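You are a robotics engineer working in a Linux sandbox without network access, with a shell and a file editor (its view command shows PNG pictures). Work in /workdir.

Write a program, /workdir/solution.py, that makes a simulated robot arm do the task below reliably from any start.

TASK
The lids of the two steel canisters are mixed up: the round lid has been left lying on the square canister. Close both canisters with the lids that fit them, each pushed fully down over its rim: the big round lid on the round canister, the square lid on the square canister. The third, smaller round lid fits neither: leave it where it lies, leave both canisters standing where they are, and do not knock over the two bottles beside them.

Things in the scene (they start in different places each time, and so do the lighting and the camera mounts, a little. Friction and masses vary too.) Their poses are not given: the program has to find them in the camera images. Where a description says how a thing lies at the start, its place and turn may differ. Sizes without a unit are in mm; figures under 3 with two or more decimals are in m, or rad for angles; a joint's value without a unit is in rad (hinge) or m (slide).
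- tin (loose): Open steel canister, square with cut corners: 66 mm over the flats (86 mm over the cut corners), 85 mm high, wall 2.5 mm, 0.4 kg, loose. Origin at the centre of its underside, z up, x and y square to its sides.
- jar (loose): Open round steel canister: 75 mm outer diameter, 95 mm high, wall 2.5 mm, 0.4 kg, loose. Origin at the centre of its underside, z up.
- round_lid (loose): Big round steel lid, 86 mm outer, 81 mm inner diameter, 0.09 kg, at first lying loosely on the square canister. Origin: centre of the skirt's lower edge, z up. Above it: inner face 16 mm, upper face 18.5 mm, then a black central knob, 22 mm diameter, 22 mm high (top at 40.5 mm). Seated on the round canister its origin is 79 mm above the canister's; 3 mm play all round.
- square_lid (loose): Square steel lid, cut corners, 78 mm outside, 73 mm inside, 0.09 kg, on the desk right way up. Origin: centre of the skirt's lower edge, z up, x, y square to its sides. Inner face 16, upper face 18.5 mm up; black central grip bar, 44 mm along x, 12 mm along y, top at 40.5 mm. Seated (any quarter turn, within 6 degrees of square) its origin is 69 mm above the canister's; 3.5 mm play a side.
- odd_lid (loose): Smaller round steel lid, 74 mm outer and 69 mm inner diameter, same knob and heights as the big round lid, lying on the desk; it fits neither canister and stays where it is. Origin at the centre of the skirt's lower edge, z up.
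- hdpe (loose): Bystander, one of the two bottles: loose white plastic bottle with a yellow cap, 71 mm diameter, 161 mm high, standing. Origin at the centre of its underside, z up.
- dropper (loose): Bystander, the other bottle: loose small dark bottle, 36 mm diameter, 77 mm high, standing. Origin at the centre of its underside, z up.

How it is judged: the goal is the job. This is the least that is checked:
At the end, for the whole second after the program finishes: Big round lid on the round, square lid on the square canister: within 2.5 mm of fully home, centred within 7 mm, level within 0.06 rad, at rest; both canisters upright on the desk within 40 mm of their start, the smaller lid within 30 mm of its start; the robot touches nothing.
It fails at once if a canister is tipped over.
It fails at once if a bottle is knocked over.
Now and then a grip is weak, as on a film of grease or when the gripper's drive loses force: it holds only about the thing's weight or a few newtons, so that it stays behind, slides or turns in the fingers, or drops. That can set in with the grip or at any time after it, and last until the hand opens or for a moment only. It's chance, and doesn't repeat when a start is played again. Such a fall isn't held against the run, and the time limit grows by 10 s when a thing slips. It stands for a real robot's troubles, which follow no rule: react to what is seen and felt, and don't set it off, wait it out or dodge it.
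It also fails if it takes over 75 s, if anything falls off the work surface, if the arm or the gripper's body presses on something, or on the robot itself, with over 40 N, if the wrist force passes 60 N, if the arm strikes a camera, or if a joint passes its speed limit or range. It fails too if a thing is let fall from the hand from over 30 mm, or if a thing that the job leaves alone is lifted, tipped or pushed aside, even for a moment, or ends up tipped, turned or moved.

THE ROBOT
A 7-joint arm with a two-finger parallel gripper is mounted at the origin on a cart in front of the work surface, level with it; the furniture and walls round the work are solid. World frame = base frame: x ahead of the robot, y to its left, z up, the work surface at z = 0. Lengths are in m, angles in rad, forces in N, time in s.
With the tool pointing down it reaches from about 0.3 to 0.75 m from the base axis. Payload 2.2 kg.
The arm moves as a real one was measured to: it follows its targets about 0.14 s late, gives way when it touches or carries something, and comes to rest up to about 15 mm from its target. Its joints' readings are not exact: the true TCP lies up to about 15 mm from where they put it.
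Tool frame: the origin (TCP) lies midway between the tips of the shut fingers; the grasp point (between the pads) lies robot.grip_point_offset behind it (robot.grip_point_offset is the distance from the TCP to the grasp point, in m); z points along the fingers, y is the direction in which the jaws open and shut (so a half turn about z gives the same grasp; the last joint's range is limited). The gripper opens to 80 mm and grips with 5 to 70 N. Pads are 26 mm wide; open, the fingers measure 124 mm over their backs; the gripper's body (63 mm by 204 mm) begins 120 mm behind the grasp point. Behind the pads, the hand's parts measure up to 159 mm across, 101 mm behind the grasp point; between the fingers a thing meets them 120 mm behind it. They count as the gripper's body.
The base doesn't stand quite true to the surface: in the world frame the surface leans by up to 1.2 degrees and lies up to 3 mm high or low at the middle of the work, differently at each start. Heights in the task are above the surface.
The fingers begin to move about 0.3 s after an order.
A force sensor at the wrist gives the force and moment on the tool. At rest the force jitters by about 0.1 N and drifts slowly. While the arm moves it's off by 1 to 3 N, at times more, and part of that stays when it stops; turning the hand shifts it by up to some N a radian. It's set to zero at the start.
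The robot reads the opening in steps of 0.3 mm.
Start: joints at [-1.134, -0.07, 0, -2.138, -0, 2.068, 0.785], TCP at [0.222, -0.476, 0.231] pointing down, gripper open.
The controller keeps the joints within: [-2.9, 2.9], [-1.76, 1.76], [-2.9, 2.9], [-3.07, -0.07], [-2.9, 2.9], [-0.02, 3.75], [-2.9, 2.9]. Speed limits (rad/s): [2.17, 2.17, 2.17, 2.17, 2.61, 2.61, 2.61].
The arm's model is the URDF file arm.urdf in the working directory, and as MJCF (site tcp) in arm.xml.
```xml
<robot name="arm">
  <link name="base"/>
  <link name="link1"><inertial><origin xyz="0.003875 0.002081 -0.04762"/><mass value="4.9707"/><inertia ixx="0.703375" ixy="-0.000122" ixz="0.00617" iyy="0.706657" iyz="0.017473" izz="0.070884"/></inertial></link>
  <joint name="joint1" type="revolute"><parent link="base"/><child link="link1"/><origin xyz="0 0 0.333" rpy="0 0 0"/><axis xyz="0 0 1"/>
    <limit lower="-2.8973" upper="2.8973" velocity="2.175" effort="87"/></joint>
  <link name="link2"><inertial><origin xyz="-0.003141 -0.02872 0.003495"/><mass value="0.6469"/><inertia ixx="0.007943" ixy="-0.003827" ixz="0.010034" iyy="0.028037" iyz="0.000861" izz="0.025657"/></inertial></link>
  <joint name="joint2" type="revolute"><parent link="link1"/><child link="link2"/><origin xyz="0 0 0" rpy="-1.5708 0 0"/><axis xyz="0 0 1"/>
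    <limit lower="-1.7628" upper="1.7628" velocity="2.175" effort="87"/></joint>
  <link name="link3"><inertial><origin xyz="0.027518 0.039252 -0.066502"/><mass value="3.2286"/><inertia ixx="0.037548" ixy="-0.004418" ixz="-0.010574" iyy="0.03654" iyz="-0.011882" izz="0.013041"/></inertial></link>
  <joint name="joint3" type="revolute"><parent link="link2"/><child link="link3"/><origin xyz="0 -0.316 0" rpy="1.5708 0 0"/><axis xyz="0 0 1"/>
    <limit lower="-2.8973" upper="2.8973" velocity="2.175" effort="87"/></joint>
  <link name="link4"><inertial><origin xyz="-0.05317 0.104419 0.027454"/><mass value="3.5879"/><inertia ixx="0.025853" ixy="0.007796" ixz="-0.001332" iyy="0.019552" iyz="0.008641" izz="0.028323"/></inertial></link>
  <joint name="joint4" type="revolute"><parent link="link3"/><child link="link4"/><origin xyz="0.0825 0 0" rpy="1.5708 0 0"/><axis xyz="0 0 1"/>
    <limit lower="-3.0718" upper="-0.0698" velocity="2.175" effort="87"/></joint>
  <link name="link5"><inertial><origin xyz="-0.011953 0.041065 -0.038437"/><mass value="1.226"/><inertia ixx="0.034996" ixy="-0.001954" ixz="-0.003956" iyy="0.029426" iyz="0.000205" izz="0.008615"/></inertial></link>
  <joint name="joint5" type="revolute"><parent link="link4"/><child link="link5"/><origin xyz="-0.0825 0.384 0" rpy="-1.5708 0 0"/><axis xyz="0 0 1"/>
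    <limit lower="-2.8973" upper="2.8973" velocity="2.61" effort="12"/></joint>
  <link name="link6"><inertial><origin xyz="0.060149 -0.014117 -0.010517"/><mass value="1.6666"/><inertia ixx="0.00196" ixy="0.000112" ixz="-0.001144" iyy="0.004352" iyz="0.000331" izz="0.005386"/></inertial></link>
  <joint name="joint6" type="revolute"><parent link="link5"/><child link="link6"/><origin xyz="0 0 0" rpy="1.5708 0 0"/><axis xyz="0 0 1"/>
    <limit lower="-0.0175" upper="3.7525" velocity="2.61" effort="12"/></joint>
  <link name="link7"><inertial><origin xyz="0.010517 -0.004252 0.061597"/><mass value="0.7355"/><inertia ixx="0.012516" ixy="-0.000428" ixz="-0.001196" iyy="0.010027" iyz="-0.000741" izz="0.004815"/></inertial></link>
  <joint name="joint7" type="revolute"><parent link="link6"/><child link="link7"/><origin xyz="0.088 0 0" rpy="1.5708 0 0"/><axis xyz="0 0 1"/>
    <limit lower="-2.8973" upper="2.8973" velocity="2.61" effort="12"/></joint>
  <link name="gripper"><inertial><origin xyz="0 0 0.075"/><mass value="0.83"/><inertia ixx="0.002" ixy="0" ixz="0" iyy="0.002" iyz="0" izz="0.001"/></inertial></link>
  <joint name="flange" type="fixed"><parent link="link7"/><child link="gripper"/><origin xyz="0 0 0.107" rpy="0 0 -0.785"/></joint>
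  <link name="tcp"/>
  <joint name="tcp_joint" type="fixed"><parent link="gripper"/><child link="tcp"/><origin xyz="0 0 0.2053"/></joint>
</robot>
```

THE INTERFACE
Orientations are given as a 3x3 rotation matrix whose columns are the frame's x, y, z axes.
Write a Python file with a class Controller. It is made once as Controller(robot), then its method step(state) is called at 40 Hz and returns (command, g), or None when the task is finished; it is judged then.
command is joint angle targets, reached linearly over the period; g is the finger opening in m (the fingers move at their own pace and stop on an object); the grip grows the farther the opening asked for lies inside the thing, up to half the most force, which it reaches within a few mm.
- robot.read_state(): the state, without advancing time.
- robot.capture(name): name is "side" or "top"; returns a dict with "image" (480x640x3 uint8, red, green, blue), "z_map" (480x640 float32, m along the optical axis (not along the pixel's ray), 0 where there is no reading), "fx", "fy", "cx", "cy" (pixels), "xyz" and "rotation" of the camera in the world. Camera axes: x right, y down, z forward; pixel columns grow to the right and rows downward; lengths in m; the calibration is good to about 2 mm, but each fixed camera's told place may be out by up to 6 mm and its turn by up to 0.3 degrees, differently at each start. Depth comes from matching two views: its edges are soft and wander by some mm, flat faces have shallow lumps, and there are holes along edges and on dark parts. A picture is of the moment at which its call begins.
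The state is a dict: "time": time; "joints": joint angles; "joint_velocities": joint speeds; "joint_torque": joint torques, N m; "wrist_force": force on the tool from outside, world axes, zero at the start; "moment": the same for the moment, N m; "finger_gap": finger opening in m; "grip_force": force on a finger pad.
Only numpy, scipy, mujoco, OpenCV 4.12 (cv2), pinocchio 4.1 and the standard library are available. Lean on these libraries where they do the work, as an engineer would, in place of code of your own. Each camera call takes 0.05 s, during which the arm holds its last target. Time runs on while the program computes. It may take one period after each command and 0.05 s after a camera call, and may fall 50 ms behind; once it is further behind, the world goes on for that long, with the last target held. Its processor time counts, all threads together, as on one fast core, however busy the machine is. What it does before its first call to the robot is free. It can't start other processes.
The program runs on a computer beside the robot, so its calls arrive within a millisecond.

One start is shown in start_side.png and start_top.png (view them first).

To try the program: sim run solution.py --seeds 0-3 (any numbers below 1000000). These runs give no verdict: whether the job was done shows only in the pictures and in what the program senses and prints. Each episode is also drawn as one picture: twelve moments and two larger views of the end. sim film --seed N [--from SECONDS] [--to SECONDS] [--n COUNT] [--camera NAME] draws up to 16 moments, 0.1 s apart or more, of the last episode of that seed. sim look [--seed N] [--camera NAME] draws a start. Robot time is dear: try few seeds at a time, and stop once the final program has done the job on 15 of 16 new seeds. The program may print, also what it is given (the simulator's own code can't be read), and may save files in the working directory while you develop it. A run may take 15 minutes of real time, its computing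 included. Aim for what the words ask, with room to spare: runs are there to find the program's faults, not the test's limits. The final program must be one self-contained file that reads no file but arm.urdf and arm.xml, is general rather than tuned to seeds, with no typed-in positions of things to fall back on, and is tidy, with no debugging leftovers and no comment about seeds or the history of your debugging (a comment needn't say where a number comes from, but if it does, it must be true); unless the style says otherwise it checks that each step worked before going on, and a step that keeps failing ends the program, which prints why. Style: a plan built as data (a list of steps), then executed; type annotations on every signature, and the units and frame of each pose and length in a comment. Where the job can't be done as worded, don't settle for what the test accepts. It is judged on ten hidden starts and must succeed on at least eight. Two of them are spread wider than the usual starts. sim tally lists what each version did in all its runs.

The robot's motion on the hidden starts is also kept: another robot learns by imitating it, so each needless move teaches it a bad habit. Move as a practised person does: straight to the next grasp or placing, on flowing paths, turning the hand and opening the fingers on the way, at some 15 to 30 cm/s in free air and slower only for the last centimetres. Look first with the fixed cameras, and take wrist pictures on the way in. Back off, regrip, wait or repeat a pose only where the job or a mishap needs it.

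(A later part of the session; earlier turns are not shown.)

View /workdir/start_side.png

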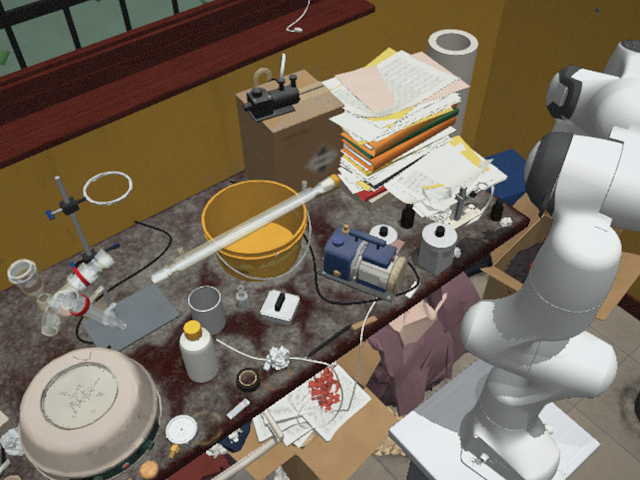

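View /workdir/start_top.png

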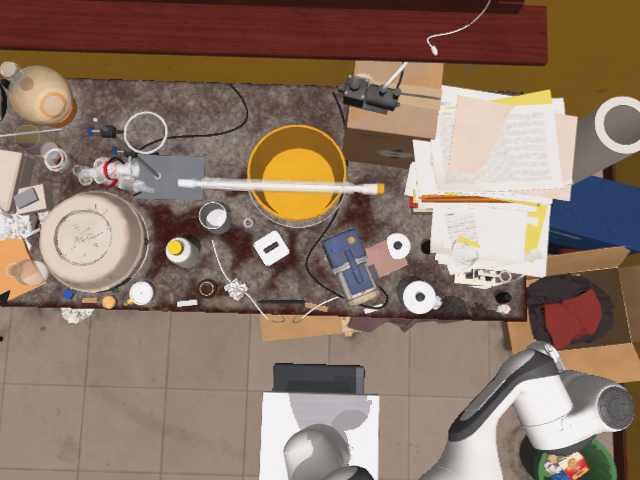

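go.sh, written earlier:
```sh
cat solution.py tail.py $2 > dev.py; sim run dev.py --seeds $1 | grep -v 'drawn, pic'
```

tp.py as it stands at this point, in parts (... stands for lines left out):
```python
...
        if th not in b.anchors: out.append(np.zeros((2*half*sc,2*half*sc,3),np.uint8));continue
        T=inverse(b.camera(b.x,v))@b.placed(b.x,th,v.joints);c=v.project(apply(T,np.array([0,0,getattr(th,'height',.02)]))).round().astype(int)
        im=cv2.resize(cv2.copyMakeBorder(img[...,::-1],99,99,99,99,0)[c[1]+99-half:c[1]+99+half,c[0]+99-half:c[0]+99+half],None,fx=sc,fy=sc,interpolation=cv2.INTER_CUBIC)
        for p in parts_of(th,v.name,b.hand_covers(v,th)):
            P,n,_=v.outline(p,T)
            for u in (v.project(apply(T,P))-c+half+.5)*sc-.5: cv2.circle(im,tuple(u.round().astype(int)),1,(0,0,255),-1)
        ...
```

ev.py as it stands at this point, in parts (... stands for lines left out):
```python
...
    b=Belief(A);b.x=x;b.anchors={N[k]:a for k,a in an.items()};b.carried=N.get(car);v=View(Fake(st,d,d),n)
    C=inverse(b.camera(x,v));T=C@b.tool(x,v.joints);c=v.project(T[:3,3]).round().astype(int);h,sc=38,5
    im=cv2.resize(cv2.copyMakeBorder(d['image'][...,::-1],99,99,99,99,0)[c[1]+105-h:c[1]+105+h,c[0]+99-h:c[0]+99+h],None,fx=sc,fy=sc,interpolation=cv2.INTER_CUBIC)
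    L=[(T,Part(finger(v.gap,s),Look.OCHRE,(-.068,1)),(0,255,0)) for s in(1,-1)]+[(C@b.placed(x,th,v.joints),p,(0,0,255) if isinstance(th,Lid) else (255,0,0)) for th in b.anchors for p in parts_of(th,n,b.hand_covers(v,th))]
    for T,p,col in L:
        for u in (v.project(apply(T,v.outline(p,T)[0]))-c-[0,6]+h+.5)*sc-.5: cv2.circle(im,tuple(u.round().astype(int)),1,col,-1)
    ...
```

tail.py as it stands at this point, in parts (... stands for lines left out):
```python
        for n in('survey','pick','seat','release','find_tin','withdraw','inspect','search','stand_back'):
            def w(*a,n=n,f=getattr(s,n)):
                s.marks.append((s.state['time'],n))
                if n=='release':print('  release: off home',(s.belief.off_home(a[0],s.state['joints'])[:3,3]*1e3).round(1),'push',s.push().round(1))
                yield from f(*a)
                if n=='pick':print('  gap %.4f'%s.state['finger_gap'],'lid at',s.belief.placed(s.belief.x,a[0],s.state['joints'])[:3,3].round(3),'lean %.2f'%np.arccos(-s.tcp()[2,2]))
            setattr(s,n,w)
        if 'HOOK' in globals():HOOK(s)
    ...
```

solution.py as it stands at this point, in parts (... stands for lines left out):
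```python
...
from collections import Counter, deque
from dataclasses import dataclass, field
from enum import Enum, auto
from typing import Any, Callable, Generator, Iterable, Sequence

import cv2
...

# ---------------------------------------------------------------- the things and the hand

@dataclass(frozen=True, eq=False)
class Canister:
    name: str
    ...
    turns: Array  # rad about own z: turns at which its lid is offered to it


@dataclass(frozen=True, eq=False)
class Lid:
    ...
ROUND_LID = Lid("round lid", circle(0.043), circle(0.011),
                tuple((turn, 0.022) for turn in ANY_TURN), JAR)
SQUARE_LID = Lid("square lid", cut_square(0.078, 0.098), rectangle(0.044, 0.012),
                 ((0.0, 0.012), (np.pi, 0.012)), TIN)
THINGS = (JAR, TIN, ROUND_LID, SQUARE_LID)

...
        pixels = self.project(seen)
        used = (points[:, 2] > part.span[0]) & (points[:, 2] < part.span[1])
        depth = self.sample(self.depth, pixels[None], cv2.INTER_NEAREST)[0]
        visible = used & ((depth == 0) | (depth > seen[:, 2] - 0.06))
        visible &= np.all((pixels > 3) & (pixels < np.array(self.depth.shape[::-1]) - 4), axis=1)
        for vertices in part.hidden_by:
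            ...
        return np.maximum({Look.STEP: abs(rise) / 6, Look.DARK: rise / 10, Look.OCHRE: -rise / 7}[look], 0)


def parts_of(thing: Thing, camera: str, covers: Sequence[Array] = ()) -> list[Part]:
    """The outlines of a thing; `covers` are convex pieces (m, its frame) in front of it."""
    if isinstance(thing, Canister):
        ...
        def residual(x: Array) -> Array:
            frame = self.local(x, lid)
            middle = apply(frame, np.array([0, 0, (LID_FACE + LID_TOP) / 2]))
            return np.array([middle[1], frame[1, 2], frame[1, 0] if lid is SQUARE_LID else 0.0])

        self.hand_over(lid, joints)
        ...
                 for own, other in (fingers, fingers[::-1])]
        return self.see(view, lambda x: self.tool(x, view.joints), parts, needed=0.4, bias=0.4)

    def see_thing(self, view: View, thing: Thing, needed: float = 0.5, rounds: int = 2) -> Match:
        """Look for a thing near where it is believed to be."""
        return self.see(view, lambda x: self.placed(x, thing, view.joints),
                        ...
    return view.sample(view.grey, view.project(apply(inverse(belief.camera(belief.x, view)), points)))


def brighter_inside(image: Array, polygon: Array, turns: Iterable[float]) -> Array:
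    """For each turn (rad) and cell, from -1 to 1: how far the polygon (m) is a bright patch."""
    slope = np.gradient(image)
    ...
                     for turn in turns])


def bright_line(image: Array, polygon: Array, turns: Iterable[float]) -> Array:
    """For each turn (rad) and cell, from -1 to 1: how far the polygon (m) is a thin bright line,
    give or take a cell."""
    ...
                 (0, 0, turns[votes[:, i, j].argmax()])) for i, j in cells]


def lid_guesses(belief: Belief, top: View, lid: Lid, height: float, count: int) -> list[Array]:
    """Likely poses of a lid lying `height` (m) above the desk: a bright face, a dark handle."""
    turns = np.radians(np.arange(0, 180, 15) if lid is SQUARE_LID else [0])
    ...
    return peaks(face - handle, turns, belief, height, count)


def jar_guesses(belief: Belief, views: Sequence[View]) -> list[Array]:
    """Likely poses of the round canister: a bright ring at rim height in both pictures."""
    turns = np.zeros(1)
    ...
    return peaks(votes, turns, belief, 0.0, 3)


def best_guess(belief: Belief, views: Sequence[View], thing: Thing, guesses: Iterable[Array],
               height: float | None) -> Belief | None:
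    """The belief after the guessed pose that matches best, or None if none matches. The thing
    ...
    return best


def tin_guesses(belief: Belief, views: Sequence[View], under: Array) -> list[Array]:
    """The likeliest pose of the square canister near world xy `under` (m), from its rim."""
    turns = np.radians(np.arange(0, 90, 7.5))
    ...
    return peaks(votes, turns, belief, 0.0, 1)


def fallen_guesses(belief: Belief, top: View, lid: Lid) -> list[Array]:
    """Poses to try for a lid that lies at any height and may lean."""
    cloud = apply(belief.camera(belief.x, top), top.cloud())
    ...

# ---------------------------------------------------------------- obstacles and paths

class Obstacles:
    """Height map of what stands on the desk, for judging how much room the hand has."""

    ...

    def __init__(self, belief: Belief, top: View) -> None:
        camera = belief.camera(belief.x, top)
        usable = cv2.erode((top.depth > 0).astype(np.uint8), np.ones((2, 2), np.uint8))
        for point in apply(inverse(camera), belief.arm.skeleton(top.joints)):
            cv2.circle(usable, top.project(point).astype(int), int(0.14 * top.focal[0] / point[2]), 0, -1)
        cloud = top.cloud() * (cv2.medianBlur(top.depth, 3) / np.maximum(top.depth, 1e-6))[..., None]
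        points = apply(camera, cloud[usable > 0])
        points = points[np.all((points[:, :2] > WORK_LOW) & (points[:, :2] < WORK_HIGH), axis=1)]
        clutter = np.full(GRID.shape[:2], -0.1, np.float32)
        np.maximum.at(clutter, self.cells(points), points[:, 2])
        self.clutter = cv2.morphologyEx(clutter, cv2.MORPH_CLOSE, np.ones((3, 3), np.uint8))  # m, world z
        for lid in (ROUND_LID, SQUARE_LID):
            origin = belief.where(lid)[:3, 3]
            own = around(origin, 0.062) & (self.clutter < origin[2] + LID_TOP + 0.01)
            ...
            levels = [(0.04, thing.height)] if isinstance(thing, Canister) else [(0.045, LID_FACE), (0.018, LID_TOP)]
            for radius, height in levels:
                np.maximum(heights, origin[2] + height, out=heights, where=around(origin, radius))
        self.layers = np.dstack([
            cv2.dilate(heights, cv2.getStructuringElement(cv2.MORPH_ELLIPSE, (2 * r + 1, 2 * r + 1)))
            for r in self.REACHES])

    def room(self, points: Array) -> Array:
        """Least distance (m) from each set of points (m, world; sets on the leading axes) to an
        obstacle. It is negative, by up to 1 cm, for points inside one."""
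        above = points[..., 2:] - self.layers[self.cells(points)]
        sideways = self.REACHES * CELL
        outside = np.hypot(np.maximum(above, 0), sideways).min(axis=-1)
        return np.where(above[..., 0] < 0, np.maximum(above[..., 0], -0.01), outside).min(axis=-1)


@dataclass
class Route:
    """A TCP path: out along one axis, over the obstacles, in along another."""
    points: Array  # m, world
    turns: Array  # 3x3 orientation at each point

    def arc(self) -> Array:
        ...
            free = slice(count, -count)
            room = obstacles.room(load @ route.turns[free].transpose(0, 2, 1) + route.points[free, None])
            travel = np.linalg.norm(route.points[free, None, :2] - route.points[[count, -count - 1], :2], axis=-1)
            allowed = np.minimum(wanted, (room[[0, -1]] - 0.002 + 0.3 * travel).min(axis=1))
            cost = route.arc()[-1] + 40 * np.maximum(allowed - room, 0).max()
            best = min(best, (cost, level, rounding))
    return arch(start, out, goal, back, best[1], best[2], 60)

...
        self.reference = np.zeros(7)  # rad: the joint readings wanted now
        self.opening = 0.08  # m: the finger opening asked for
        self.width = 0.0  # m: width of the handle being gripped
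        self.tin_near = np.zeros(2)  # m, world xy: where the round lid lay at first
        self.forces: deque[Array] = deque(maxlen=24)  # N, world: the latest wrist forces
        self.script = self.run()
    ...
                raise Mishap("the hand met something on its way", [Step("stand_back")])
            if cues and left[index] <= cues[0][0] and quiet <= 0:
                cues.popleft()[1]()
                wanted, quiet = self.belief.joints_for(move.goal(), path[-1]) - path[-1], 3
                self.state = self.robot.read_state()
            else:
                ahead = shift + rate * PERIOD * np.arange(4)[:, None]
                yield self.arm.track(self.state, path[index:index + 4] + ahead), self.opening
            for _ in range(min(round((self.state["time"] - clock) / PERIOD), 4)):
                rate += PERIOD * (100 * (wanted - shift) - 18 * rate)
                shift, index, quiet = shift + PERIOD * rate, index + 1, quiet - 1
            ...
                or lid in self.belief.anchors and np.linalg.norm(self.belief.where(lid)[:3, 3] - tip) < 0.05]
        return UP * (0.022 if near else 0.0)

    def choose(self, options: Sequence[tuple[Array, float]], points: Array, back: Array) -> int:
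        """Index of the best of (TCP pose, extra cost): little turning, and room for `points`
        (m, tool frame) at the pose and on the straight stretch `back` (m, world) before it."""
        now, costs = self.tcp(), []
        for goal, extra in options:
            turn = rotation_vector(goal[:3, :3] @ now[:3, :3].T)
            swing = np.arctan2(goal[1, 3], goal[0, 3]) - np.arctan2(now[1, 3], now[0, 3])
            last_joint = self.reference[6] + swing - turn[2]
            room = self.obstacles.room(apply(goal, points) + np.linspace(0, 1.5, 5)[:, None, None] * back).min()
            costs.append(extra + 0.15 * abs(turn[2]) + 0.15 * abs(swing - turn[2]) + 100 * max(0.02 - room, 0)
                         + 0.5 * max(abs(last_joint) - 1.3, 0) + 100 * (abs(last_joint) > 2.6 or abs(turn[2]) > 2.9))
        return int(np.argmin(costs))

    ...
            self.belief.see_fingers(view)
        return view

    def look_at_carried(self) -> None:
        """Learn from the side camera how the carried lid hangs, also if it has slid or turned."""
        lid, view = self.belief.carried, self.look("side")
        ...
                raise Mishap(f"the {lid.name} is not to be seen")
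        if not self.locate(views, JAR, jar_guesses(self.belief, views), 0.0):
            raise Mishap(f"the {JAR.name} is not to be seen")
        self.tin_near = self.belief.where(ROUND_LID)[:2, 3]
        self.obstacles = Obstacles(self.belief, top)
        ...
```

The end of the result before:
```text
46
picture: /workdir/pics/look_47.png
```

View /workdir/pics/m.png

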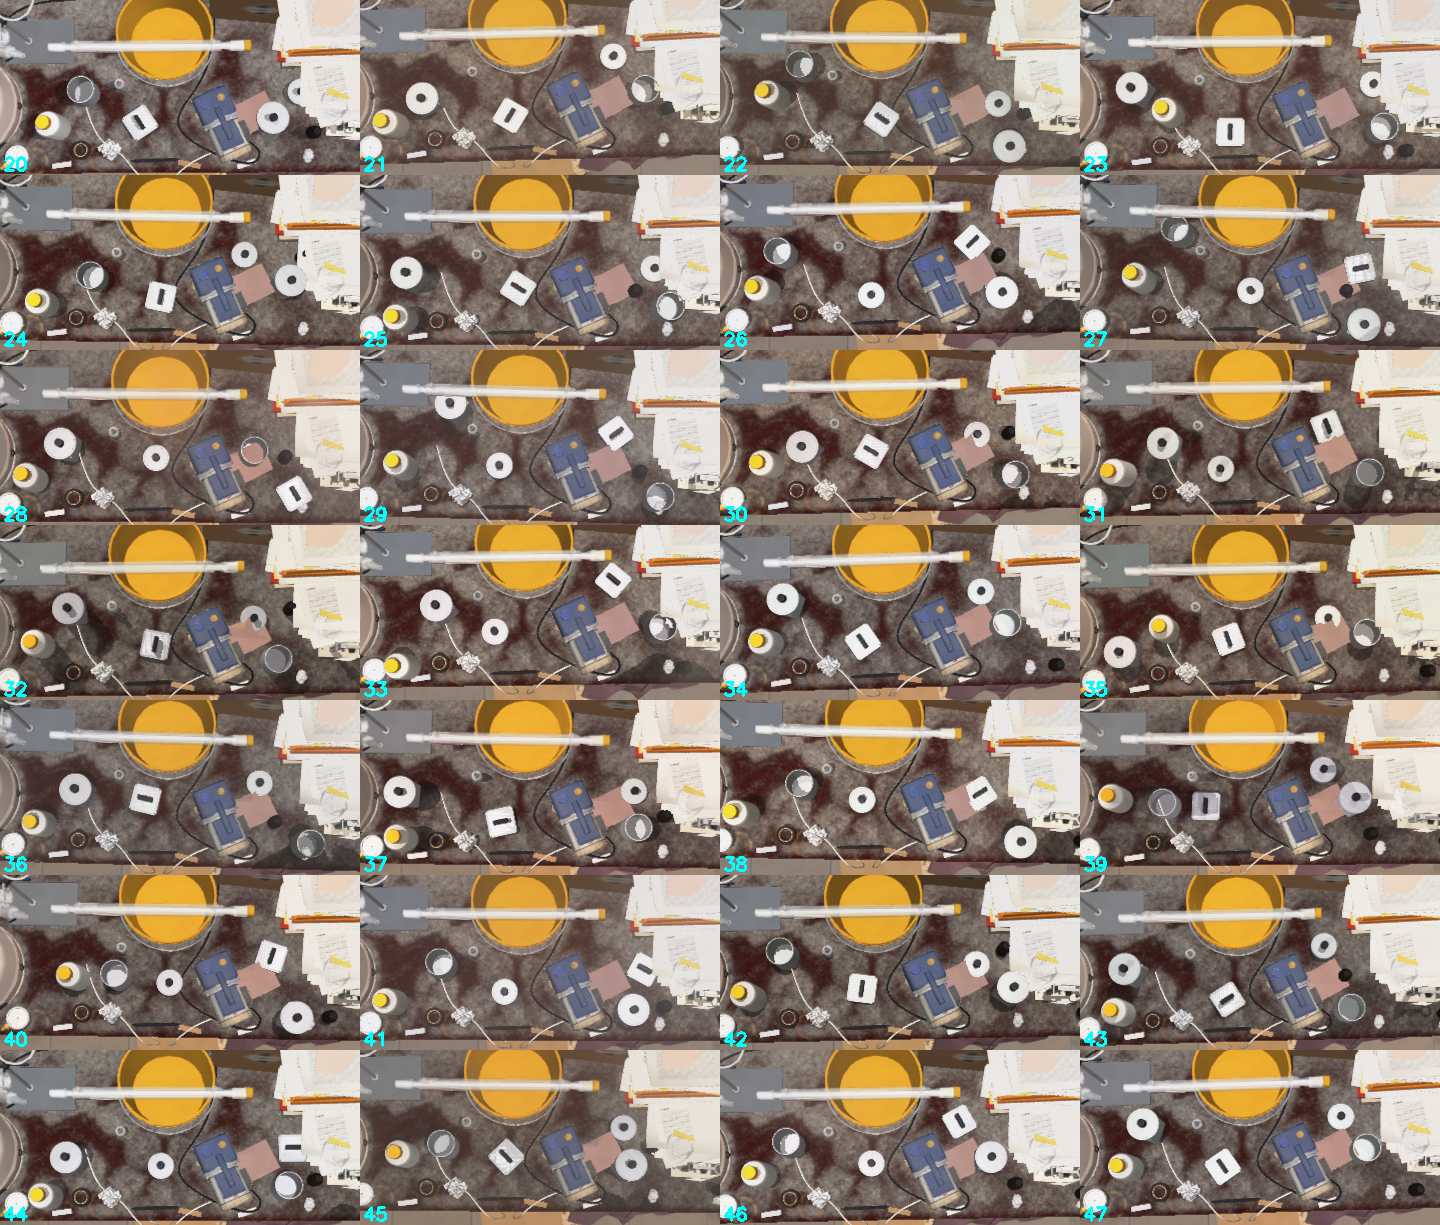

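```bash
cd /workdir; cat > hook_touch.py <<'E'
def HOOK(s):
    def poke():
        o=s.obstacles;cv2.imwrite('pics/h.png',cv2.resize(cv2.applyColorMap(np.clip(o.clutter/.35*255,0,255).astype(np.uint8),cv2.COLORMAP_TURBO)[::-1,::-1],None,fx=3,fy=3,interpolation=0))
        s.opening=0.0
        def top(x0,x1,y0,y1):
            m=(GRID[...,0]>x0)&(GRID[...,0]<x1)&(GRID[...,1]>y0)&(GRID[...,1]<y1);h=o.clutter[m];k=h>np.percentile(h,85);return np.r_[np.median(GRID[m][k],0),np.median(h[k])]
        for n,box,d in(('papers',(.5,.56,-.42,-.37),.04),('pump',(.45,.53,-.12,-.04),.06),('tube',(.62,.74,-.12,-.09),.025)):
            p=top(*box);g=s.tcp();g[:3,3]=p-UP*d;o.update(s.belief)
            t=yield from s.travel(Move(lambda:g,UP*.05,UP*(d+.04),lambda l:.03+2*np.maximum(l-d-.02,0),d+.025))
            print(n,p.round(3),'touched',t,'at',s.tcp()[:3,3].round(3))
    s.poke=poke;PLAN[1:]=[Step('poke')]
E
bash go.sh 1 hook_touch.py
```

View /workdir/pics/h.png

```text
seed 1: ran (12.91 s, 0.61 s of it while the program computed)
  peaks (forces smoothed over 0.04 s; joint_speed as a share of its limit): {'wrist_N': 5.5, 'joint_speed': 0.5}
  printed:
    papers [ 0.515 -0.393  0.08 ] touched True at [ 0.518 -0.392  0.072]
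    pump [ 0.498 -0.068  0.152] touched True at [ 0.498 -0.067  0.156]
    tube [ 0.695 -0.105  0.159] touched False at [ 0.695 -0.105  0.134]
    Both lids are seated after 11.5 s.
       survey@0.0
      log 0.3915
1 run
```

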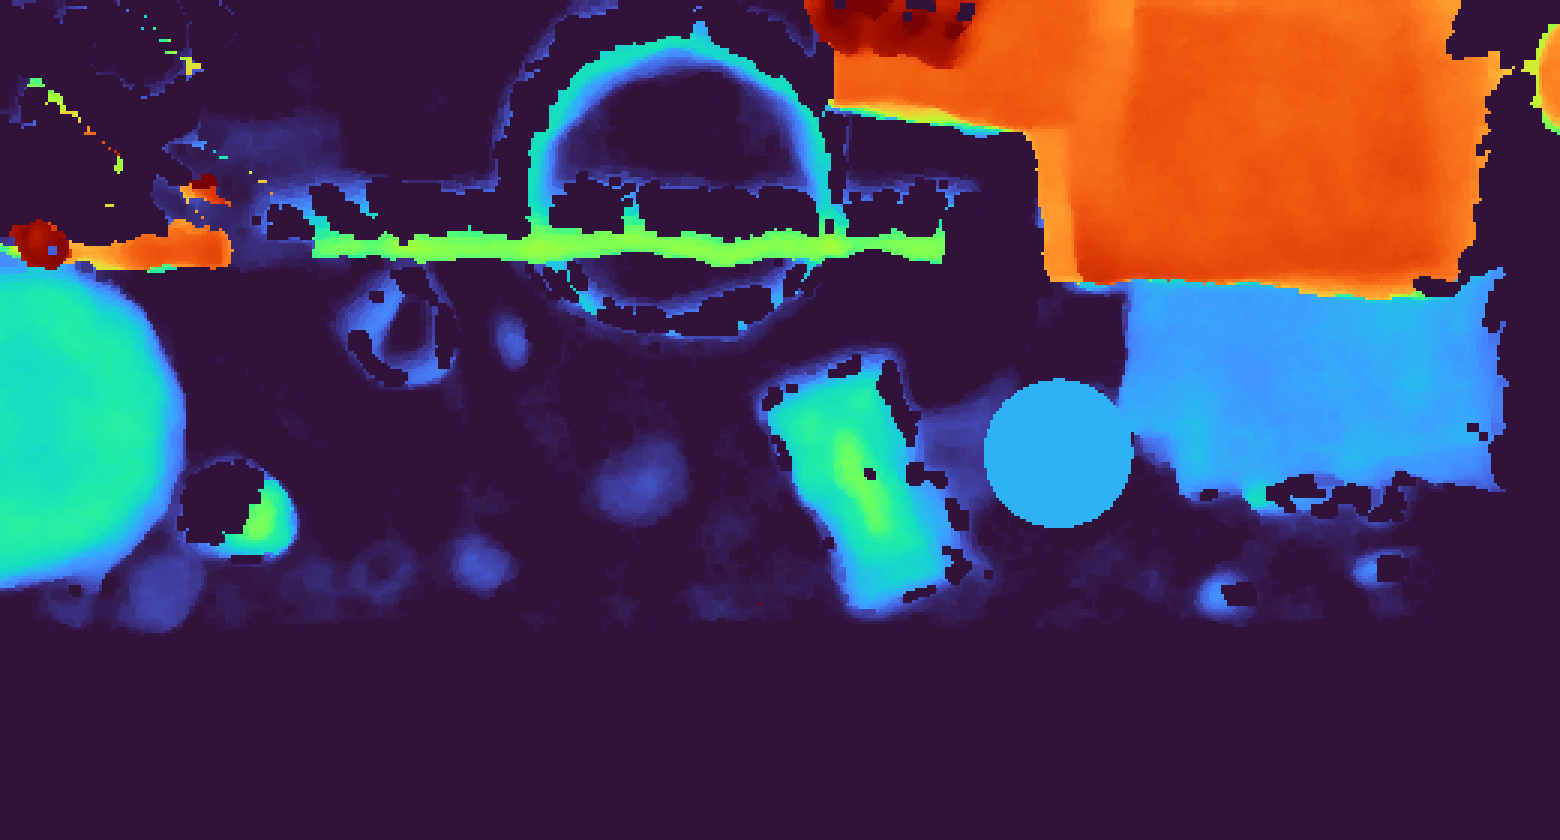

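```bash
cd /workdir; python - <<'E'
s=open('solution.py').read()
def R(a,b):
    global s
    assert s.count(a)==1,(s.count(a),a);s=s.replace(a,b)
def B(a,b,new):
    global s
    i=s.index(a);j=s.index(b,i) if b else len(s);s=s[:i]+new+s[j:]
R("((0.0, 0.012), (np.pi, 0.012)), TIN)","tuple(zip(QUARTER_TURNS, (0.012, 0.044, 0.012, 0.044))), TIN)")
R("frame[1, 0] if lid is SQUARE_LID else 0.0])","frame[1, 0] * frame[1, 1] * (lid is SQUARE_LID)])")
R("depth > seen[:, 2] - 0.06","depth > seen[:, 2] - 0.04")
B("def parts_of","# ------",'''def parts_of(thing: Thing, skirt: bool, covers: Sequence[Array]) -> list[Part]:
    """The outlines of a thing; `covers` are convex pieces (m, its frame) in front of it."""
    if isinstance(thing, Canister):
        return [Part(prism(thing.rim, thing.height), Look.RIDGE, hidden_by=covers)]
    handle = prism(thing.handle, LID_FACE, LID_TOP)
    parts = [Part(prism(thing.face, LID_FACE), Look.STEP, hidden_by=[handle, *covers]),
             Part(handle, Look.DARK, hidden_by=covers)]
    if skirt:
        parts.append(Part(prism(thing.face, 0.0, LID_FACE), Look.STEP, (-1, LID_FACE - 0.002), covers))
    return parts


''')
B("    def see_thing","    def home(",'''    def see_thing(self, view: View, thing: Thing, needed: float, rounds: int = 2) -> Match:
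        """Look for a thing near where it is believed to be. A skirt stands out only in the air."""
        parts = parts_of(thing, thing is self.carried, self.hand_covers(view, thing))
        return self.see(view, lambda x: self.placed(x, thing, view.joints), parts, needed, rounds=rounds)

    def off_home(self, lid: Lid, joints: Array) -> Array:
        """Pose of a lid in the frame of its seated pose."""
        return inverse(self.home(lid)) @ self.placed(self.x, lid, joints)

    def is_home(self, lid: Lid) -> bool:
        """Whether a lid is believed to lie let go, centred, level and fully down on its canister."""
        if lid is self.carried or lid.canister not in self.anchors:
            return False
        off = inverse(self.home(lid)) @ self.where(lid)
        return np.linalg.norm(off[:2, 3]) < 0.006 and off[2, 3] < 0.004 and np.linalg.norm(off[:2, 2]) < 0.06

''')
B("def lid_guesses","def jar_guesses",'''def lid_guesses(belief: Belief, views: Sequence[View], lid: Lid, height: float, count: int) -> list[Array]:
    """Likely poses of a lid lying `height` (m) above the desk: a bright face, a dark handle."""
    turns = np.radians(np.arange(0, 180, 15) if lid is SQUARE_LID else [0])
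    face = brighter_inside([overhead(belief, view, height + LID_FACE) for view in views], lid.face, turns)
    handle = brighter_inside([overhead(belief, view, height + (LID_FACE + LID_TOP) / 2)
                              for view in views[:1]], lid.handle, turns)
    return peaks(face - 0.7 * handle, turns, belief, height, count)


''')
B("def brighter_inside","def bright_line",'''def brighter_inside(images: Sequence[Array], polygon: Array, turns: Iterable[float]) -> Array:
    """For each turn (rad) and cell, from -1 to 1: how far the polygon (m) is a bright patch."""
    slopes = [np.array(np.gradient(image)) for image in images]
    slope = np.mean([each / (np.hypot(*each) + 12) for each in slopes], axis=0)
    return np.array([-sum(cv2.filter2D(axis, -1, kernel)
                          for axis, kernel in zip(slope, polygon_kernels(polygon, turn)))
                     for turn in turns])


''')
B("def best_guess","def tin_guesses","")
B("def fallen_guesses","# ------",'''def fallen_guesses(belief: Belief, top: View, lid: Lid) -> Iterator[Array]:
    """Poses to try for a lid that lies at any height and may lean."""
    camera = belief.camera(belief.x, top)
    cloud, faces = top.cloud(), []
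    for height in (0.0, 0.1):
        for guess in lid_guesses(belief, [top], lid, height, 2):
            face = guess @ pose((0, 0, LID_FACE))
            ray = apply(inverse(camera), face[:3, 3])  # m, camera frame
            u, v = top.project(ray).astype(int)
            depths = cloud[max(v - 9, 0):v + 10, max(u - 9, 0):u + 10, 2]
            if depths.any():
                face[:3, 3] = apply(camera, ray * (np.median(depths[depths > 0]) + 0.003) / ray[2])
                if all(np.linalg.norm(face[:3, 3] - other[:3, 3]) > 0.015 for other in faces):
                    faces.append(face)
    leans = [(0.0, 0.0, 0.0)] + [(lean * np.cos(way), lean * np.sin(way), 0.0) for lean in (0.3, 0.6)
                                 for way in np.radians(np.arange(0, 360, 45))]
    for lean, face in itertools.product(leans, faces):
        yield face @ pose(turn=lean) @ pose((0, 0, -LID_FACE))


def best_guess(belief: Belief, views: Sequence[View], thing: Thing,
               guesses: Iterable[tuple[Array, float | None]]) -> Belief | None:
    """The belief after the guess that matches best, or None if none matches. A guess is a pose,
    and the height (m) above the desk at which the thing rests level, or None if it may not."""
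    best, best_score = None, 0.0
    for guess, height in guesses:
        trial = belief.clone()
        trial.assume(thing, guess, [0.004, 0.004, 0.008, 0.12, 0.12, 0.15 * (thing in (TIN, SQUARE_LID))])
        if height is not None:
            trial.rest(thing, height)
        matches = [trial.see_thing(view, thing, 0.45, rounds=3) for view in views]
        score = sum(match.visible * match.quality for match in matches)
        in_sight = sum(match.visible for match in matches)
        if in_sight > 0.7 and score > max(best_score, 0.58 * in_sight):
            best, best_score = trial, score
            if score > 0.85 * in_sight and in_sight > 0.9:
                break
    return best


''')
R("Generator, Iterable, Sequence","Generator, Iterable, Iterator, Sequence")
R("usable = cv2.erode((top.depth > 0).astype(np.uint8), np.ones((2, 2), np.uint8))","usable = (top.depth > 0).astype(np.uint8)")
R('''        cloud = top.cloud() * (cv2.medianBlur(top.depth, 3) / np.maximum(top.depth, 1e-6))[..., None]
        points = apply(camera, cloud[usable > 0])
''','''        smooth = cv2.medianBlur(top.depth, 3)
        cloud = top.cloud() * (smooth / np.maximum(top.depth, 1e-6))[..., None]
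        points = apply(camera, cloud[(usable > 0) & (abs(smooth - top.depth) < 0.03)])
''')
R('''        clutter = np.full(GRID.shape[:2], -0.1, np.float32)
        np.maximum.at(clutter, self.cells(points), points[:, 2])
        self.clutter = cv2.morphologyEx(clutter, cv2.MORPH_CLOSE, np.ones((3, 3), np.uint8))  # m, world z
''','''        seen = np.full(GRID.shape[:2], -np.inf, np.float32)
        np.maximum.at(seen, self.cells(points), points[:, 2])
        seen = cv2.morphologyEx(np.maximum(seen, -2), cv2.MORPH_CLOSE, disc(1))
        self.clutter = np.where(seen > -1.5, seen, cv2.dilate(seen, disc(5)))  # m, world z; gaps filled
''')
R('''        self.layers = np.dstack([
            cv2.dilate(heights, cv2.getStructuringElement(cv2.MORPH_ELLIPSE, (2 * r + 1, 2 * r + 1)))
            for r in self.REACHES])''','''        self.layers = np.dstack([cv2.dilate(heights, disc(reach)) for reach in self.REACHES])''')
R("class Obstacles:",'''def disc(radius: int) -> Array:
    """Round structuring element, `radius` cells from centre to edge."""
    return cv2.getStructuringElement(cv2.MORPH_ELLIPSE, (2 * radius + 1, 2 * radius + 1))


class Obstacles:''')
B("    def room(","@dataclass",'''    def room(self, points: Array) -> Array:
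        """Distance (m) from each point (m, world) to an obstacle; down to -1 cm inside one."""
        above = points[..., 2:] - self.layers[self.cells(points)]
        outside = np.hypot(np.maximum(above, 0), self.REACHES * CELL).min(axis=-1)
        return np.where(above[..., 0] < 0, np.maximum(above[..., 0], -0.01), outside)


def crowding(lack: Array) -> float:
    """Penalty (m) for the room (m) that the hand's points (columns) lack in some poses (rows)."""
    worst = np.maximum(lack, 0).max(axis=0)
    return worst.max() + 0.1 * worst.sum()


''')
R('''            allowed = np.minimum(wanted, (room[[0, -1]] - 0.002 + 0.3 * travel).min(axis=1))
            cost = route.arc()[-1] + 40 * np.maximum(allowed - room, 0).max()
''','''            allowed = np.minimum(wanted, (room[[0, -1]] - 0.003 + 0.3 * travel[..., None]).min(axis=1))
            cost = route.arc()[-1] + 20 * crowding(allowed - room)
''')
B("PLAN = [","TRIES",'''def closing(lid: Lid) -> list[Step]:
    """The steps that put a lid on its canister."""
    return [Step("pick", lid), Step("seat", lid), Step("release", lid)]


def finding(lid: Lid) -> list[Step]:
    """The steps that find a lid again after a mishap."""
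    return [Step("stand_back"), Step("search", lid)]


PLAN = [
    Step("survey"),
    Step("pick", ROUND_LID),
    Step("seat", ROUND_LID),
    Step("release", ROUND_LID),
    Step("glance_at_tin"),
    Step("pick", SQUARE_LID),
    Step("find_tin"),
    Step("seat", SQUARE_LID),
    Step("release", SQUARE_LID),
    Step("withdraw"),
    Step("inspect", ROUND_LID),
    Step("inspect", SQUARE_LID),
]
''')
R('''def closing(lid: Lid) -> list[Step]:
    """The steps that put a lid on its canister."""
    return [Step("pick", lid), Step("seat", lid), Step("release", lid)]


''','')
R("        self.tin_near =  ".rstrip()+" np.zeros(2)","        self.snags = 0  # times the lid has caught on the rim since it was gripped\n        self.tin_near = np.zeros(2)")
R('''                wanted, quiet = self.belief.joints_for(move.goal(), path[-1]) - path[-1], 3
                self.state = self.robot.read_state()
''','''                wanted, quiet = self.belief.joints_for(move.goal(), path[-1]) - path[-1], 3
                self.state = self.robot.read_state()
                if np.abs(wanted - shift).max() > 0.06:
                    yield from self.brake(path[index + 2:] + shift)
                    raise Mishap("the goal has moved too far to correct on the way")
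''')
R('''            room = self.obstacles.room(apply(goal, points) + np.linspace(0, 1.5, 5)[:, None, None] * back).min()
            costs.append(extra + 0.15 * abs(turn[2]) + 0.15 * abs(swing - turn[2]) + 100 * max(0.02 - room, 0)
''','''            room = self.obstacles.room(apply(goal, points) + np.linspace(0, 1, 3)[:, None, None] * back)
            costs.append(extra + 0.15 * abs(turn[2]) + 0.15 * abs(swing - turn[2]) + 60 * crowding(0.018 - room)
''')
B("    def choose(","        now, costs",'''    def choose(self, options: Sequence[tuple[Array, float, float]], back: Array) -> int:
        """Index of the best of (TCP pose, finger opening in m, extra cost): little turning, and
        room for the hand at the pose and on the straight stretch `back` (m, world) before it."""
''')
R("        for goal, extra in options:\n","        hands = {gap: hand_points(gap) for gap in {gap for _, gap, _ in options}}\n        for goal, gap, extra in options:\n            points = hands[gap][hands[gap][:, 2] < -0.03]\n")
B("    def look_at_carried",None,'''    def look_at_carried(self) -> View:
        """Learn from the side camera how the carried lid hangs, also if it has slid or turned.
        The lid is often in the hand's shadow, where little of its outline shows."""
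        lid, view = self.belief.carried, self.look("side")
        firm, slid, turned = (self.belief.clone() for _ in range(3))
        firm.loosen_in_hand([0.0003, 0, 0.0003, 0, 0.005, 0])
        slid.loosen_in_hand([0.001, 0, 0.008, 0, 0.02, 0])
        turned.loosen_in_hand([0.002, 0, 0.005, 0, 0.15, 0])
        self.belief, quality = firm, firm.see_thing(view, lid, 0.25).quality
        for other in (slid, turned) if quality < 0.6 else ():
            match = other.see_thing(view, lid, 0.25, rounds=3)
            if match.quality > max(quality + 0.1, 0.25):
                self.belief, quality = other, match.quality
        return view

    def both_views(self) -> list[View]:
        """A picture from the top camera, then one from the side camera."""
        return [View(self.robot, name) for name in ("top", "side")]

    def locate(self, views: Sequence[View], thing: Thing,
               guesses: Iterable[tuple[Array, float | None]]) -> bool:
        """Adopt the best of the guesses at a thing's pose, if any matches; see `best_guess`."""
        found = best_guess(self.belief, views, thing, guesses)
        self.belief = found or self.belief
        return found is not None

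    def locate_lid(self, views: Sequence[View], lid: Lid, height: float) -> bool:
        """Look for a lid level at `height` (m) above the desk first, then lying anyhow."""
        level = [(guess, height) for guess in lid_guesses(self.belief, views, lid, height, 4)]
        fallen = ((guess, None) for guess in fallen_guesses(self.belief, views[0], lid))
        return self.locate(views, lid, level) or self.locate(views, lid, fallen)

    # ------------------------------------------------------------ the steps

    def survey(self) -> Motion:
        """Find the desk, the wrist, both lids, the round canister and the obstacles."""
        yield self.hold()
        views, self.belief = self.both_views(), Belief(self.arm)
        for view in views:
            self.belief.see_desk(view)
        self.belief.see_cap(views[0])
        for lid, height in ((ROUND_LID, TIN.height), (SQUARE_LID, 0.0)):
            if not self.locate_lid(views, lid, height):
                raise Mishap(f"the {lid.name} is not to be seen")
        if not self.locate(views, JAR, [(guess, 0.0) for guess in jar_guesses(self.belief, views)]):
            raise Mishap(f"the {JAR.name} is not to be seen")
        self.tin_near = self.belief.where(ROUND_LID)[:2, 3]
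        self.obstacles = Obstacles(self.belief, views[0])

    def glance_at_tin(self) -> Motion:
        """Look for the rim of the uncovered square canister, unless it has been found."""
        if TIN not in self.belief.anchors:
            views = self.both_views()
            self.locate(views, TIN, [(guess, 0.0) for guess in tin_guesses(self.belief, views, self.tin_near)])
            yield self.hold()

    def find_tin(self) -> Motion:
        """Make sure that the square canister has been found; the arm may have hidden it before."""
        yield from self.glance_at_tin()
        if TIN not in self.belief.anchors:
            raise Mishap("its rim is not to be seen", [Step("stand_back")])

    def pick(self, lid: Lid) -> Motion:
        """Go to a lid and grip its handle. If it needs room, the hand leans about its jaws' axis
        or takes the bar by its ends."""
        if self.belief.is_home(lid):
            return
        self.obstacles.update(self.belief)
        self.belief.loosen(Belief.SLACK, [0.0005] * 3)
        grips = [(pose((0, 0, LID_FACE + TIP_HEIGHT + FINGER_HALF_WIDTH * abs(np.sin(lean))), (0, 0, turn))
                  @ pose(turn=(np.pi, 0, 0)) @ pose(turn=(0, lean, 0)), width, 2.5 * abs(lean) + 15 * width)
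                 for turn, width in lid.grips for lean in (0.0, 0.15, -0.15, 0.3, -0.3)]  # lid frame
        frame = self.belief.where(lid)
        back = 0.04 * frame[:3, 2]
        grip, width, _ = grips[self.choose([(frame @ grip, width + JAW_PLAY, cost)
                                            for grip, width, cost in grips], back)]
        self.opening = max(width + JAW_PLAY, self.width + 0.016)

        def shut() -> None:
            self.opening = 0.0

        def narrow() -> None:
            self.opening = width + JAW_PLAY

        move = Move(lambda: self.belief.where(lid) @ grip, self.leaving(), back,
                    lambda left: 0.03 + 2.0 * left, feel_within=0.025,
                    cues=[(0.25, narrow), (0.1, lambda: self.look("top")), (0.065, lambda: self.look("side")),
                          (0.03, lambda: self.look("side")), (0.012, shut)])
        touched = yield from self.travel(move, self.fingers_clear)
        self.width, self.snags = width, 0
        if touched and (inverse(move.goal()) @ self.tcp())[2, 3] < -0.01:
            narrow()
            raise Mishap("the fingers landed on something", finding(lid))
        shut()
        gaps: deque[float] = deque(maxlen=3)

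        def stopped() -> bool:
            gaps.append(self.state["finger_gap"])
            return len(gaps) == 3 and gaps[-1] < width + 0.008 and np.ptp(gaps) < 0.0004

        yield from self.wait(stopped, 1.5)
        if not width / 3 < self.state["finger_gap"] < width + 0.003:
            narrow()
            raise Mishap("the fingers did not close on the handle", finding(lid))
        self.belief.pinch(lid, self.state["joints"])

    def seat(self, lid: Lid) -> Motion:
        """Carry the gripped lid to its canister and push it down over the rim."""
        if self.belief.is_home(lid):
            return
        self.obstacles.update(self.belief)
        self.belief.loosen(Belief.SLACK, [0.0005] * 3)
        off, axis = self.belief.off_home(lid, self.reference), self.belief.home(lid)[:3, 2]
        rim = LID_INNER + OVERSHOOT  # m left when the skirt passes the rim
        if np.linalg.norm(off[:2, 3]) < 0.02:  # already over the canister: just clear its rim
            sag = 0.045 * np.linalg.norm(off[:2, 2])  # m by which a leaning skirt hangs lower
            out, back = axis * max(LID_INNER + sag + 0.005 - off[2, 3], 0), axis * (rim + 0.005)
            cues = [(rim + 0.008, self.look_at_carried)]
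        else:
            out, back = self.leaving(), axis * (rim + 0.025)
            cues = [(rim + 0.075, lambda: self.look("top")), (rim + 0.048, self.look_at_carried),
                    (rim + 0.02, self.look_at_carried)]

        def goal(turn: float) -> Array:
            return self.belief.home(lid) @ pose((0, 0, -OVERSHOOT), (0, 0, turn)) @ inverse(self.belief.where(lid))

        turns = lid.canister.turns + np.arctan2(off[1, 0], off[0, 0]) * (lid is ROUND_LID)
        turn = turns[self.choose([(goal(turn), self.width, 0.0) for turn in turns], back)]
        move = Move(lambda: goal(turn), out, back, lambda left: 0.028 + 2.0 * np.maximum(left - rim - 0.005, 0),
                    rim + 0.02, cues)
        touched = yield from self.travel(move)
        if self.lid_lost():
            yield from self.release(lid)
            raise Mishap("the lid has slipped from the fingers", [*finding(lid), Step("pick", lid)])
        if not touched:
            yield from self.release(lid)
            raise Mishap("the lid was not felt to land", [*finding(lid), Step("pick", lid)])
        if self.stands_proud(lid):
            yield from self.wait(lambda: False, 0.1)
            view = self.look_at_carried()
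            if self.stands_proud(lid):
                yield from self.snagged(lid, view)

    def stands_proud(self, lid: Lid) -> bool:
        """Whether the carried lid has landed nearer the height of the rim than that of home."""
        return self.belief.off_home(lid, self.state["joints"])[2, 3] > 0.4 * LID_INNER

    def snagged(self, lid: Lid, view: View) -> Motion:
        """Deal with a lid caught on the rim. There its height is known, so the side view gives
        its place for another try; if that fails too, it is let go and gripped afresh."""
        self.snags += 1
        if self.snags > 1:
            yield from self.release(lid)
            raise Mishap("the lid caught on the rim again", [*finding(lid), Step("pick", lid)])
        self.belief.loosen(Belief.SLACK, [0.002, 0.002, 0.001])
        self.belief.loosen_in_hand([0.002, 0, 0.001, 0, 0.03, 0])

        def residual(x: Array) -> Array:
            rim = self.belief.local(x, lid.canister) @ pose((0, 0, lid.canister.height))
            return (inverse(rim) @ self.belief.placed(x, lid, view.joints))[2:3, 3]

        self.belief.constrain(residual, np.array([[0.0015 ** 2]]))
        self.belief.see_fingers(view)
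        self.belief.see_thing(view, lid, 0.25, rounds=3)
        raise Mishap("the lid caught on the rim")

    def release(self, lid: Lid) -> Motion:
        """Open the fingers; the next move waits until they are clear of the handle."""
        if self.belief.carried is lid:
            self.opening = self.width + JAW_PLAY
            self.belief.hand_over(lid, self.state["joints"])
            yield self.hold()

    def withdraw(self) -> Motion:
        """Lift the open hand straight off a lid."""
        if self.leaving().any():
            yield from self.rise_to(pose(0.07 * UP) @ self.tcp())

    def stand_back(self) -> Motion:
        """Take the hand up and towards the base, out of the cameras' way; from there, aside."""
        now, radius = self.tcp(), 0.32  # m from the base's axis
        bearing, heading = np.arctan2(now[1, 3], now[0, 3]), np.arctan2(now[1, 0], now[0, 0])
        swing = -np.copysign(0.7, bearing) if np.linalg.norm(now[:2, 3]) < radius + 0.02 else 0.0
        spot = (radius * np.cos(bearing + swing), radius * np.sin(bearing + swing), max(now[2, 3], 0.26))
        yield from self.rise_to(pose(spot, (0, 0, heading + swing)) @ pose(turn=(np.pi, 0, 0)))

    def rise_to(self, goal: Array) -> Motion:
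        """Move in free air to a TCP pose no lower than the present one."""
        self.obstacles.update(self.belief)
        move = Move(lambda: goal, self.leaving(), np.zeros(3), lambda left: left + np.inf)
        yield from self.travel(move, lambda: self.belief.carried is not None or self.fingers_clear())

    def search(self, lid: Lid) -> Motion:
        """Find a lid that is not where it was meant to be, and any open canister it has nudged."""
        views = self.both_views()
        if not self.locate_lid(views, lid, 0.0):
            raise Mishap("it is not to be seen right way up", [Step("stand_back")])
        if lid.canister in self.belief.anchors:
            self.locate(views, lid.canister, [(self.belief.where(lid.canister), 0.0)])
        yield self.hold()

    def inspect(self, lid: Lid) -> Motion:
        """Check that a lid is seen fully home on its canister."""
        seated, home = self.belief.clone(), self.belief.home(lid)
        off = inverse(home) @ seated.where(lid)
        seated.assume(lid, home @ pose(turn=(0, 0, np.arctan2(off[1, 0], off[0, 0]))),
                      [0.002, 0.002, 0.0005, 0.005, 0.005, 0.05 * (lid is SQUARE_LID)])
        for camera in ("side", "top"):
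            match = seated.see_thing(View(self.robot, camera), lid, 0.5)
            if match.visible > 0.4:
                break
        if match.quality < 0.5 or not seated.is_home(lid):
            raise Mishap("it is not seen fully home", [*finding(lid), Step("pick", lid), Step("seat", lid),
                                                       Step("release", lid), Step("withdraw")])
        yield self.hold()
''')
open('solution.py','w').write(s)
for f in('tp.py','ev.py'):
    s=open(f).read();s=s.replace("parts_of(th,v.name,","parts_of(th,th is b.carried,").replace("parts_of(th,n,","parts_of(th,th is b.carried,");open(f,'w').write(s)
s=open('tail.py').read()
s=s.replace("if n=='release':","if n=='release' and s.belief.carried:").replace("if n=='pick':","if n=='pick' and s.belief.carried:")
s=s.replace("            key=","            G=np.array([(l[0]['grip_force'],l[1][1],l[0]['finger_gap']) for l in s.log]);G=G[(G[:,1]==0)&(np.roll(G[:,1],32)==0)];print('  grip min/max',G[:,0].min(initial=99).round(1),G[:,0].max(initial=0).round(1),'| q',' '.join('%s%.2f'%(e[2][0],e[4]) for e in _EV if e[2]!='DARK' and e[3]>.1)[:330])\n            key=")
open('tail.py','w').write(s)
E
bash go.sh 40,42,54,57
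```

```text
seed 40: ran (17.81 s, 0.68 s of it while the program computed)
  peaks (forces smoothed over 0.04 s; joint_speed as a share of its limit): {'wrist_N': 4.5, 'joint_speed': 0.49}
  printed:
      gap 0.0188 lid at [ 0.413 -0.227  0.085] lean 0.01
      release: off home [ 0.5 -0.6 -0.6] push [-0.3 -0.2  3.5]
      gap 0.0099 lid at [ 0.571 -0.233 -0.002] lean 0.30
      release: off home [ 0.  -0.4  0.7] push [-0.2  0.4  5.3]
    Both lids are seated after 16.4 s.
       survey@0.0 pick@0.0 seat@3.5 release@7.7 pick@7.9 find_tin@11.9 seat@11.9 release@15.0 withdraw@15.0 inspect@16.3 inspect@16.3
      grip min/max 35.0 35.0 | q S0.98 S0.89 S0.97 S0.93 R0.98 R1.00 O0.82 O0.89 O0.65 S0.27 S0.30 S0.30 O0.86 S0.29 S0.29 S0.33 R1.00 R0.76 O0.88 O0.66 O0.00 S0.49 S0.52 S0.51 O0.00 S0.48 S0.49 S0.49 S0.98 S0.72
      log 0.3608
seed 42: ran (20.2 s, 0.7 s of it while the program computed)
  peaks (forces smoothed over 0.04 s; joint_speed as a share of its limit): {'wrist_N': 4.01, 'joint_speed': 1.0}
  printed:
      gap 0.0184 lid at [0.664 0.266 0.091] lean 0.30
      release: off home [ 0.4 -0.  -0.3] push [-0.8  0.8  4.6]
      gap 0.0099 lid at [ 0.611 -0.189  0.   ] lean 0.29
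      release: off home [ 0.5 -0.4  0.2] push [-1.   0.2  3.5]
    Both lids are seated after 18.8 s.
       survey@0.0 pick@0.0 seat@5.4 release@9.9 pick@10.1 find_tin@13.0 seat@13.0 release@17.4 withdraw@17.4 inspect@18.6 inspect@18.7
      grip min/max 35.0 35.0 | q S0.97 S0.98 S0.95 S0.85 R0.95 R0.98 O0.56 O0.66 O1.00 S0.64 O0.95 S0.55 S0.52 S0.53 R1.00 R0.98 O0.63 O0.51 O0.79 S0.44 S0.46 S0.48 O0.92 S0.49 S0.49 S0.52 S1.00 S0.80
      log 0.3395
seed 54: ran (17.97 s, 0.74 s of it while the program computed)
  peaks (forces smoothed over 0.04 s; joint_speed as a share of its limit): {'wrist_N': 5.45, 'joint_speed': 0.43}
  printed:
      gap 0.0188 lid at [ 0.44  -0.224  0.082] lean 0.01
      release: off home [0.1 0.3 1. ] push [-1.7 -0.9  5.6]
      gap 0.0099 lid at [ 0.561 -0.27  -0.005] lean 0.01
      release: off home [-0.1 -0.7 -0.3] push [-0.3  0.2  4.3]
    Both lids are seated after 16.6 s.
       survey@0.0 pick@0.0 seat@3.6 release@7.7 pick@7.8 find_tin@12.4 seat@12.4 release@15.2 withdraw@15.2 inspect@16.4 inspect@16.5
      grip min/max 35.0 35.0 | q S1.00 S0.90 S0.99 S0.96 R1.00 R0.95 O0.77 O0.85 O0.87 S0.64 O0.90 S0.59 S0.56 S0.56 R0.95 O1.00 O0.98 S0.54 S0.56 S0.56 S0.65 S0.98 S0.68
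      log 0.3643
seed 57: ran (20.56 s, 0.71 s of it while the program computed)
  peaks (forces smoothed over 0.04 s; joint_speed as a share of its limit): {'wrist_N': 5.8, 'joint_speed': 0.62}
  printed:
      gap 0.0188 lid at [0.528 0.35  0.084] lean 0.01
      release: off home [ 0.1 -0.2 -0.1] push [-1.2  0.5  5.7]
      gap 0.0099 lid at [ 0.566 -0.27  -0.004] lean 0.01
      release: off home [ 0.5 -0.4 -1. ] push [-0.8 -0.7  4.7]
    Both lids are seated after 19.2 s.
       survey@0.0 pick@0.0 seat@5.5 release@9.8 pick@10.0 find_tin@12.9 seat@12.9 release@17.7 withdraw@17.7 inspect@19.0 inspect@19.1
      grip min/max 35.0 35.0 | q S1.00 S0.91 S0.93 S0.79 R1.00 R0.92 O0.97 O0.96 O0.94 S0.67 O1.00 S0.61 R1.00 R1.00 O0.97 O0.95 S0.66 S0.76 S1.00 S0.83
      log 0.3264
4 run
```

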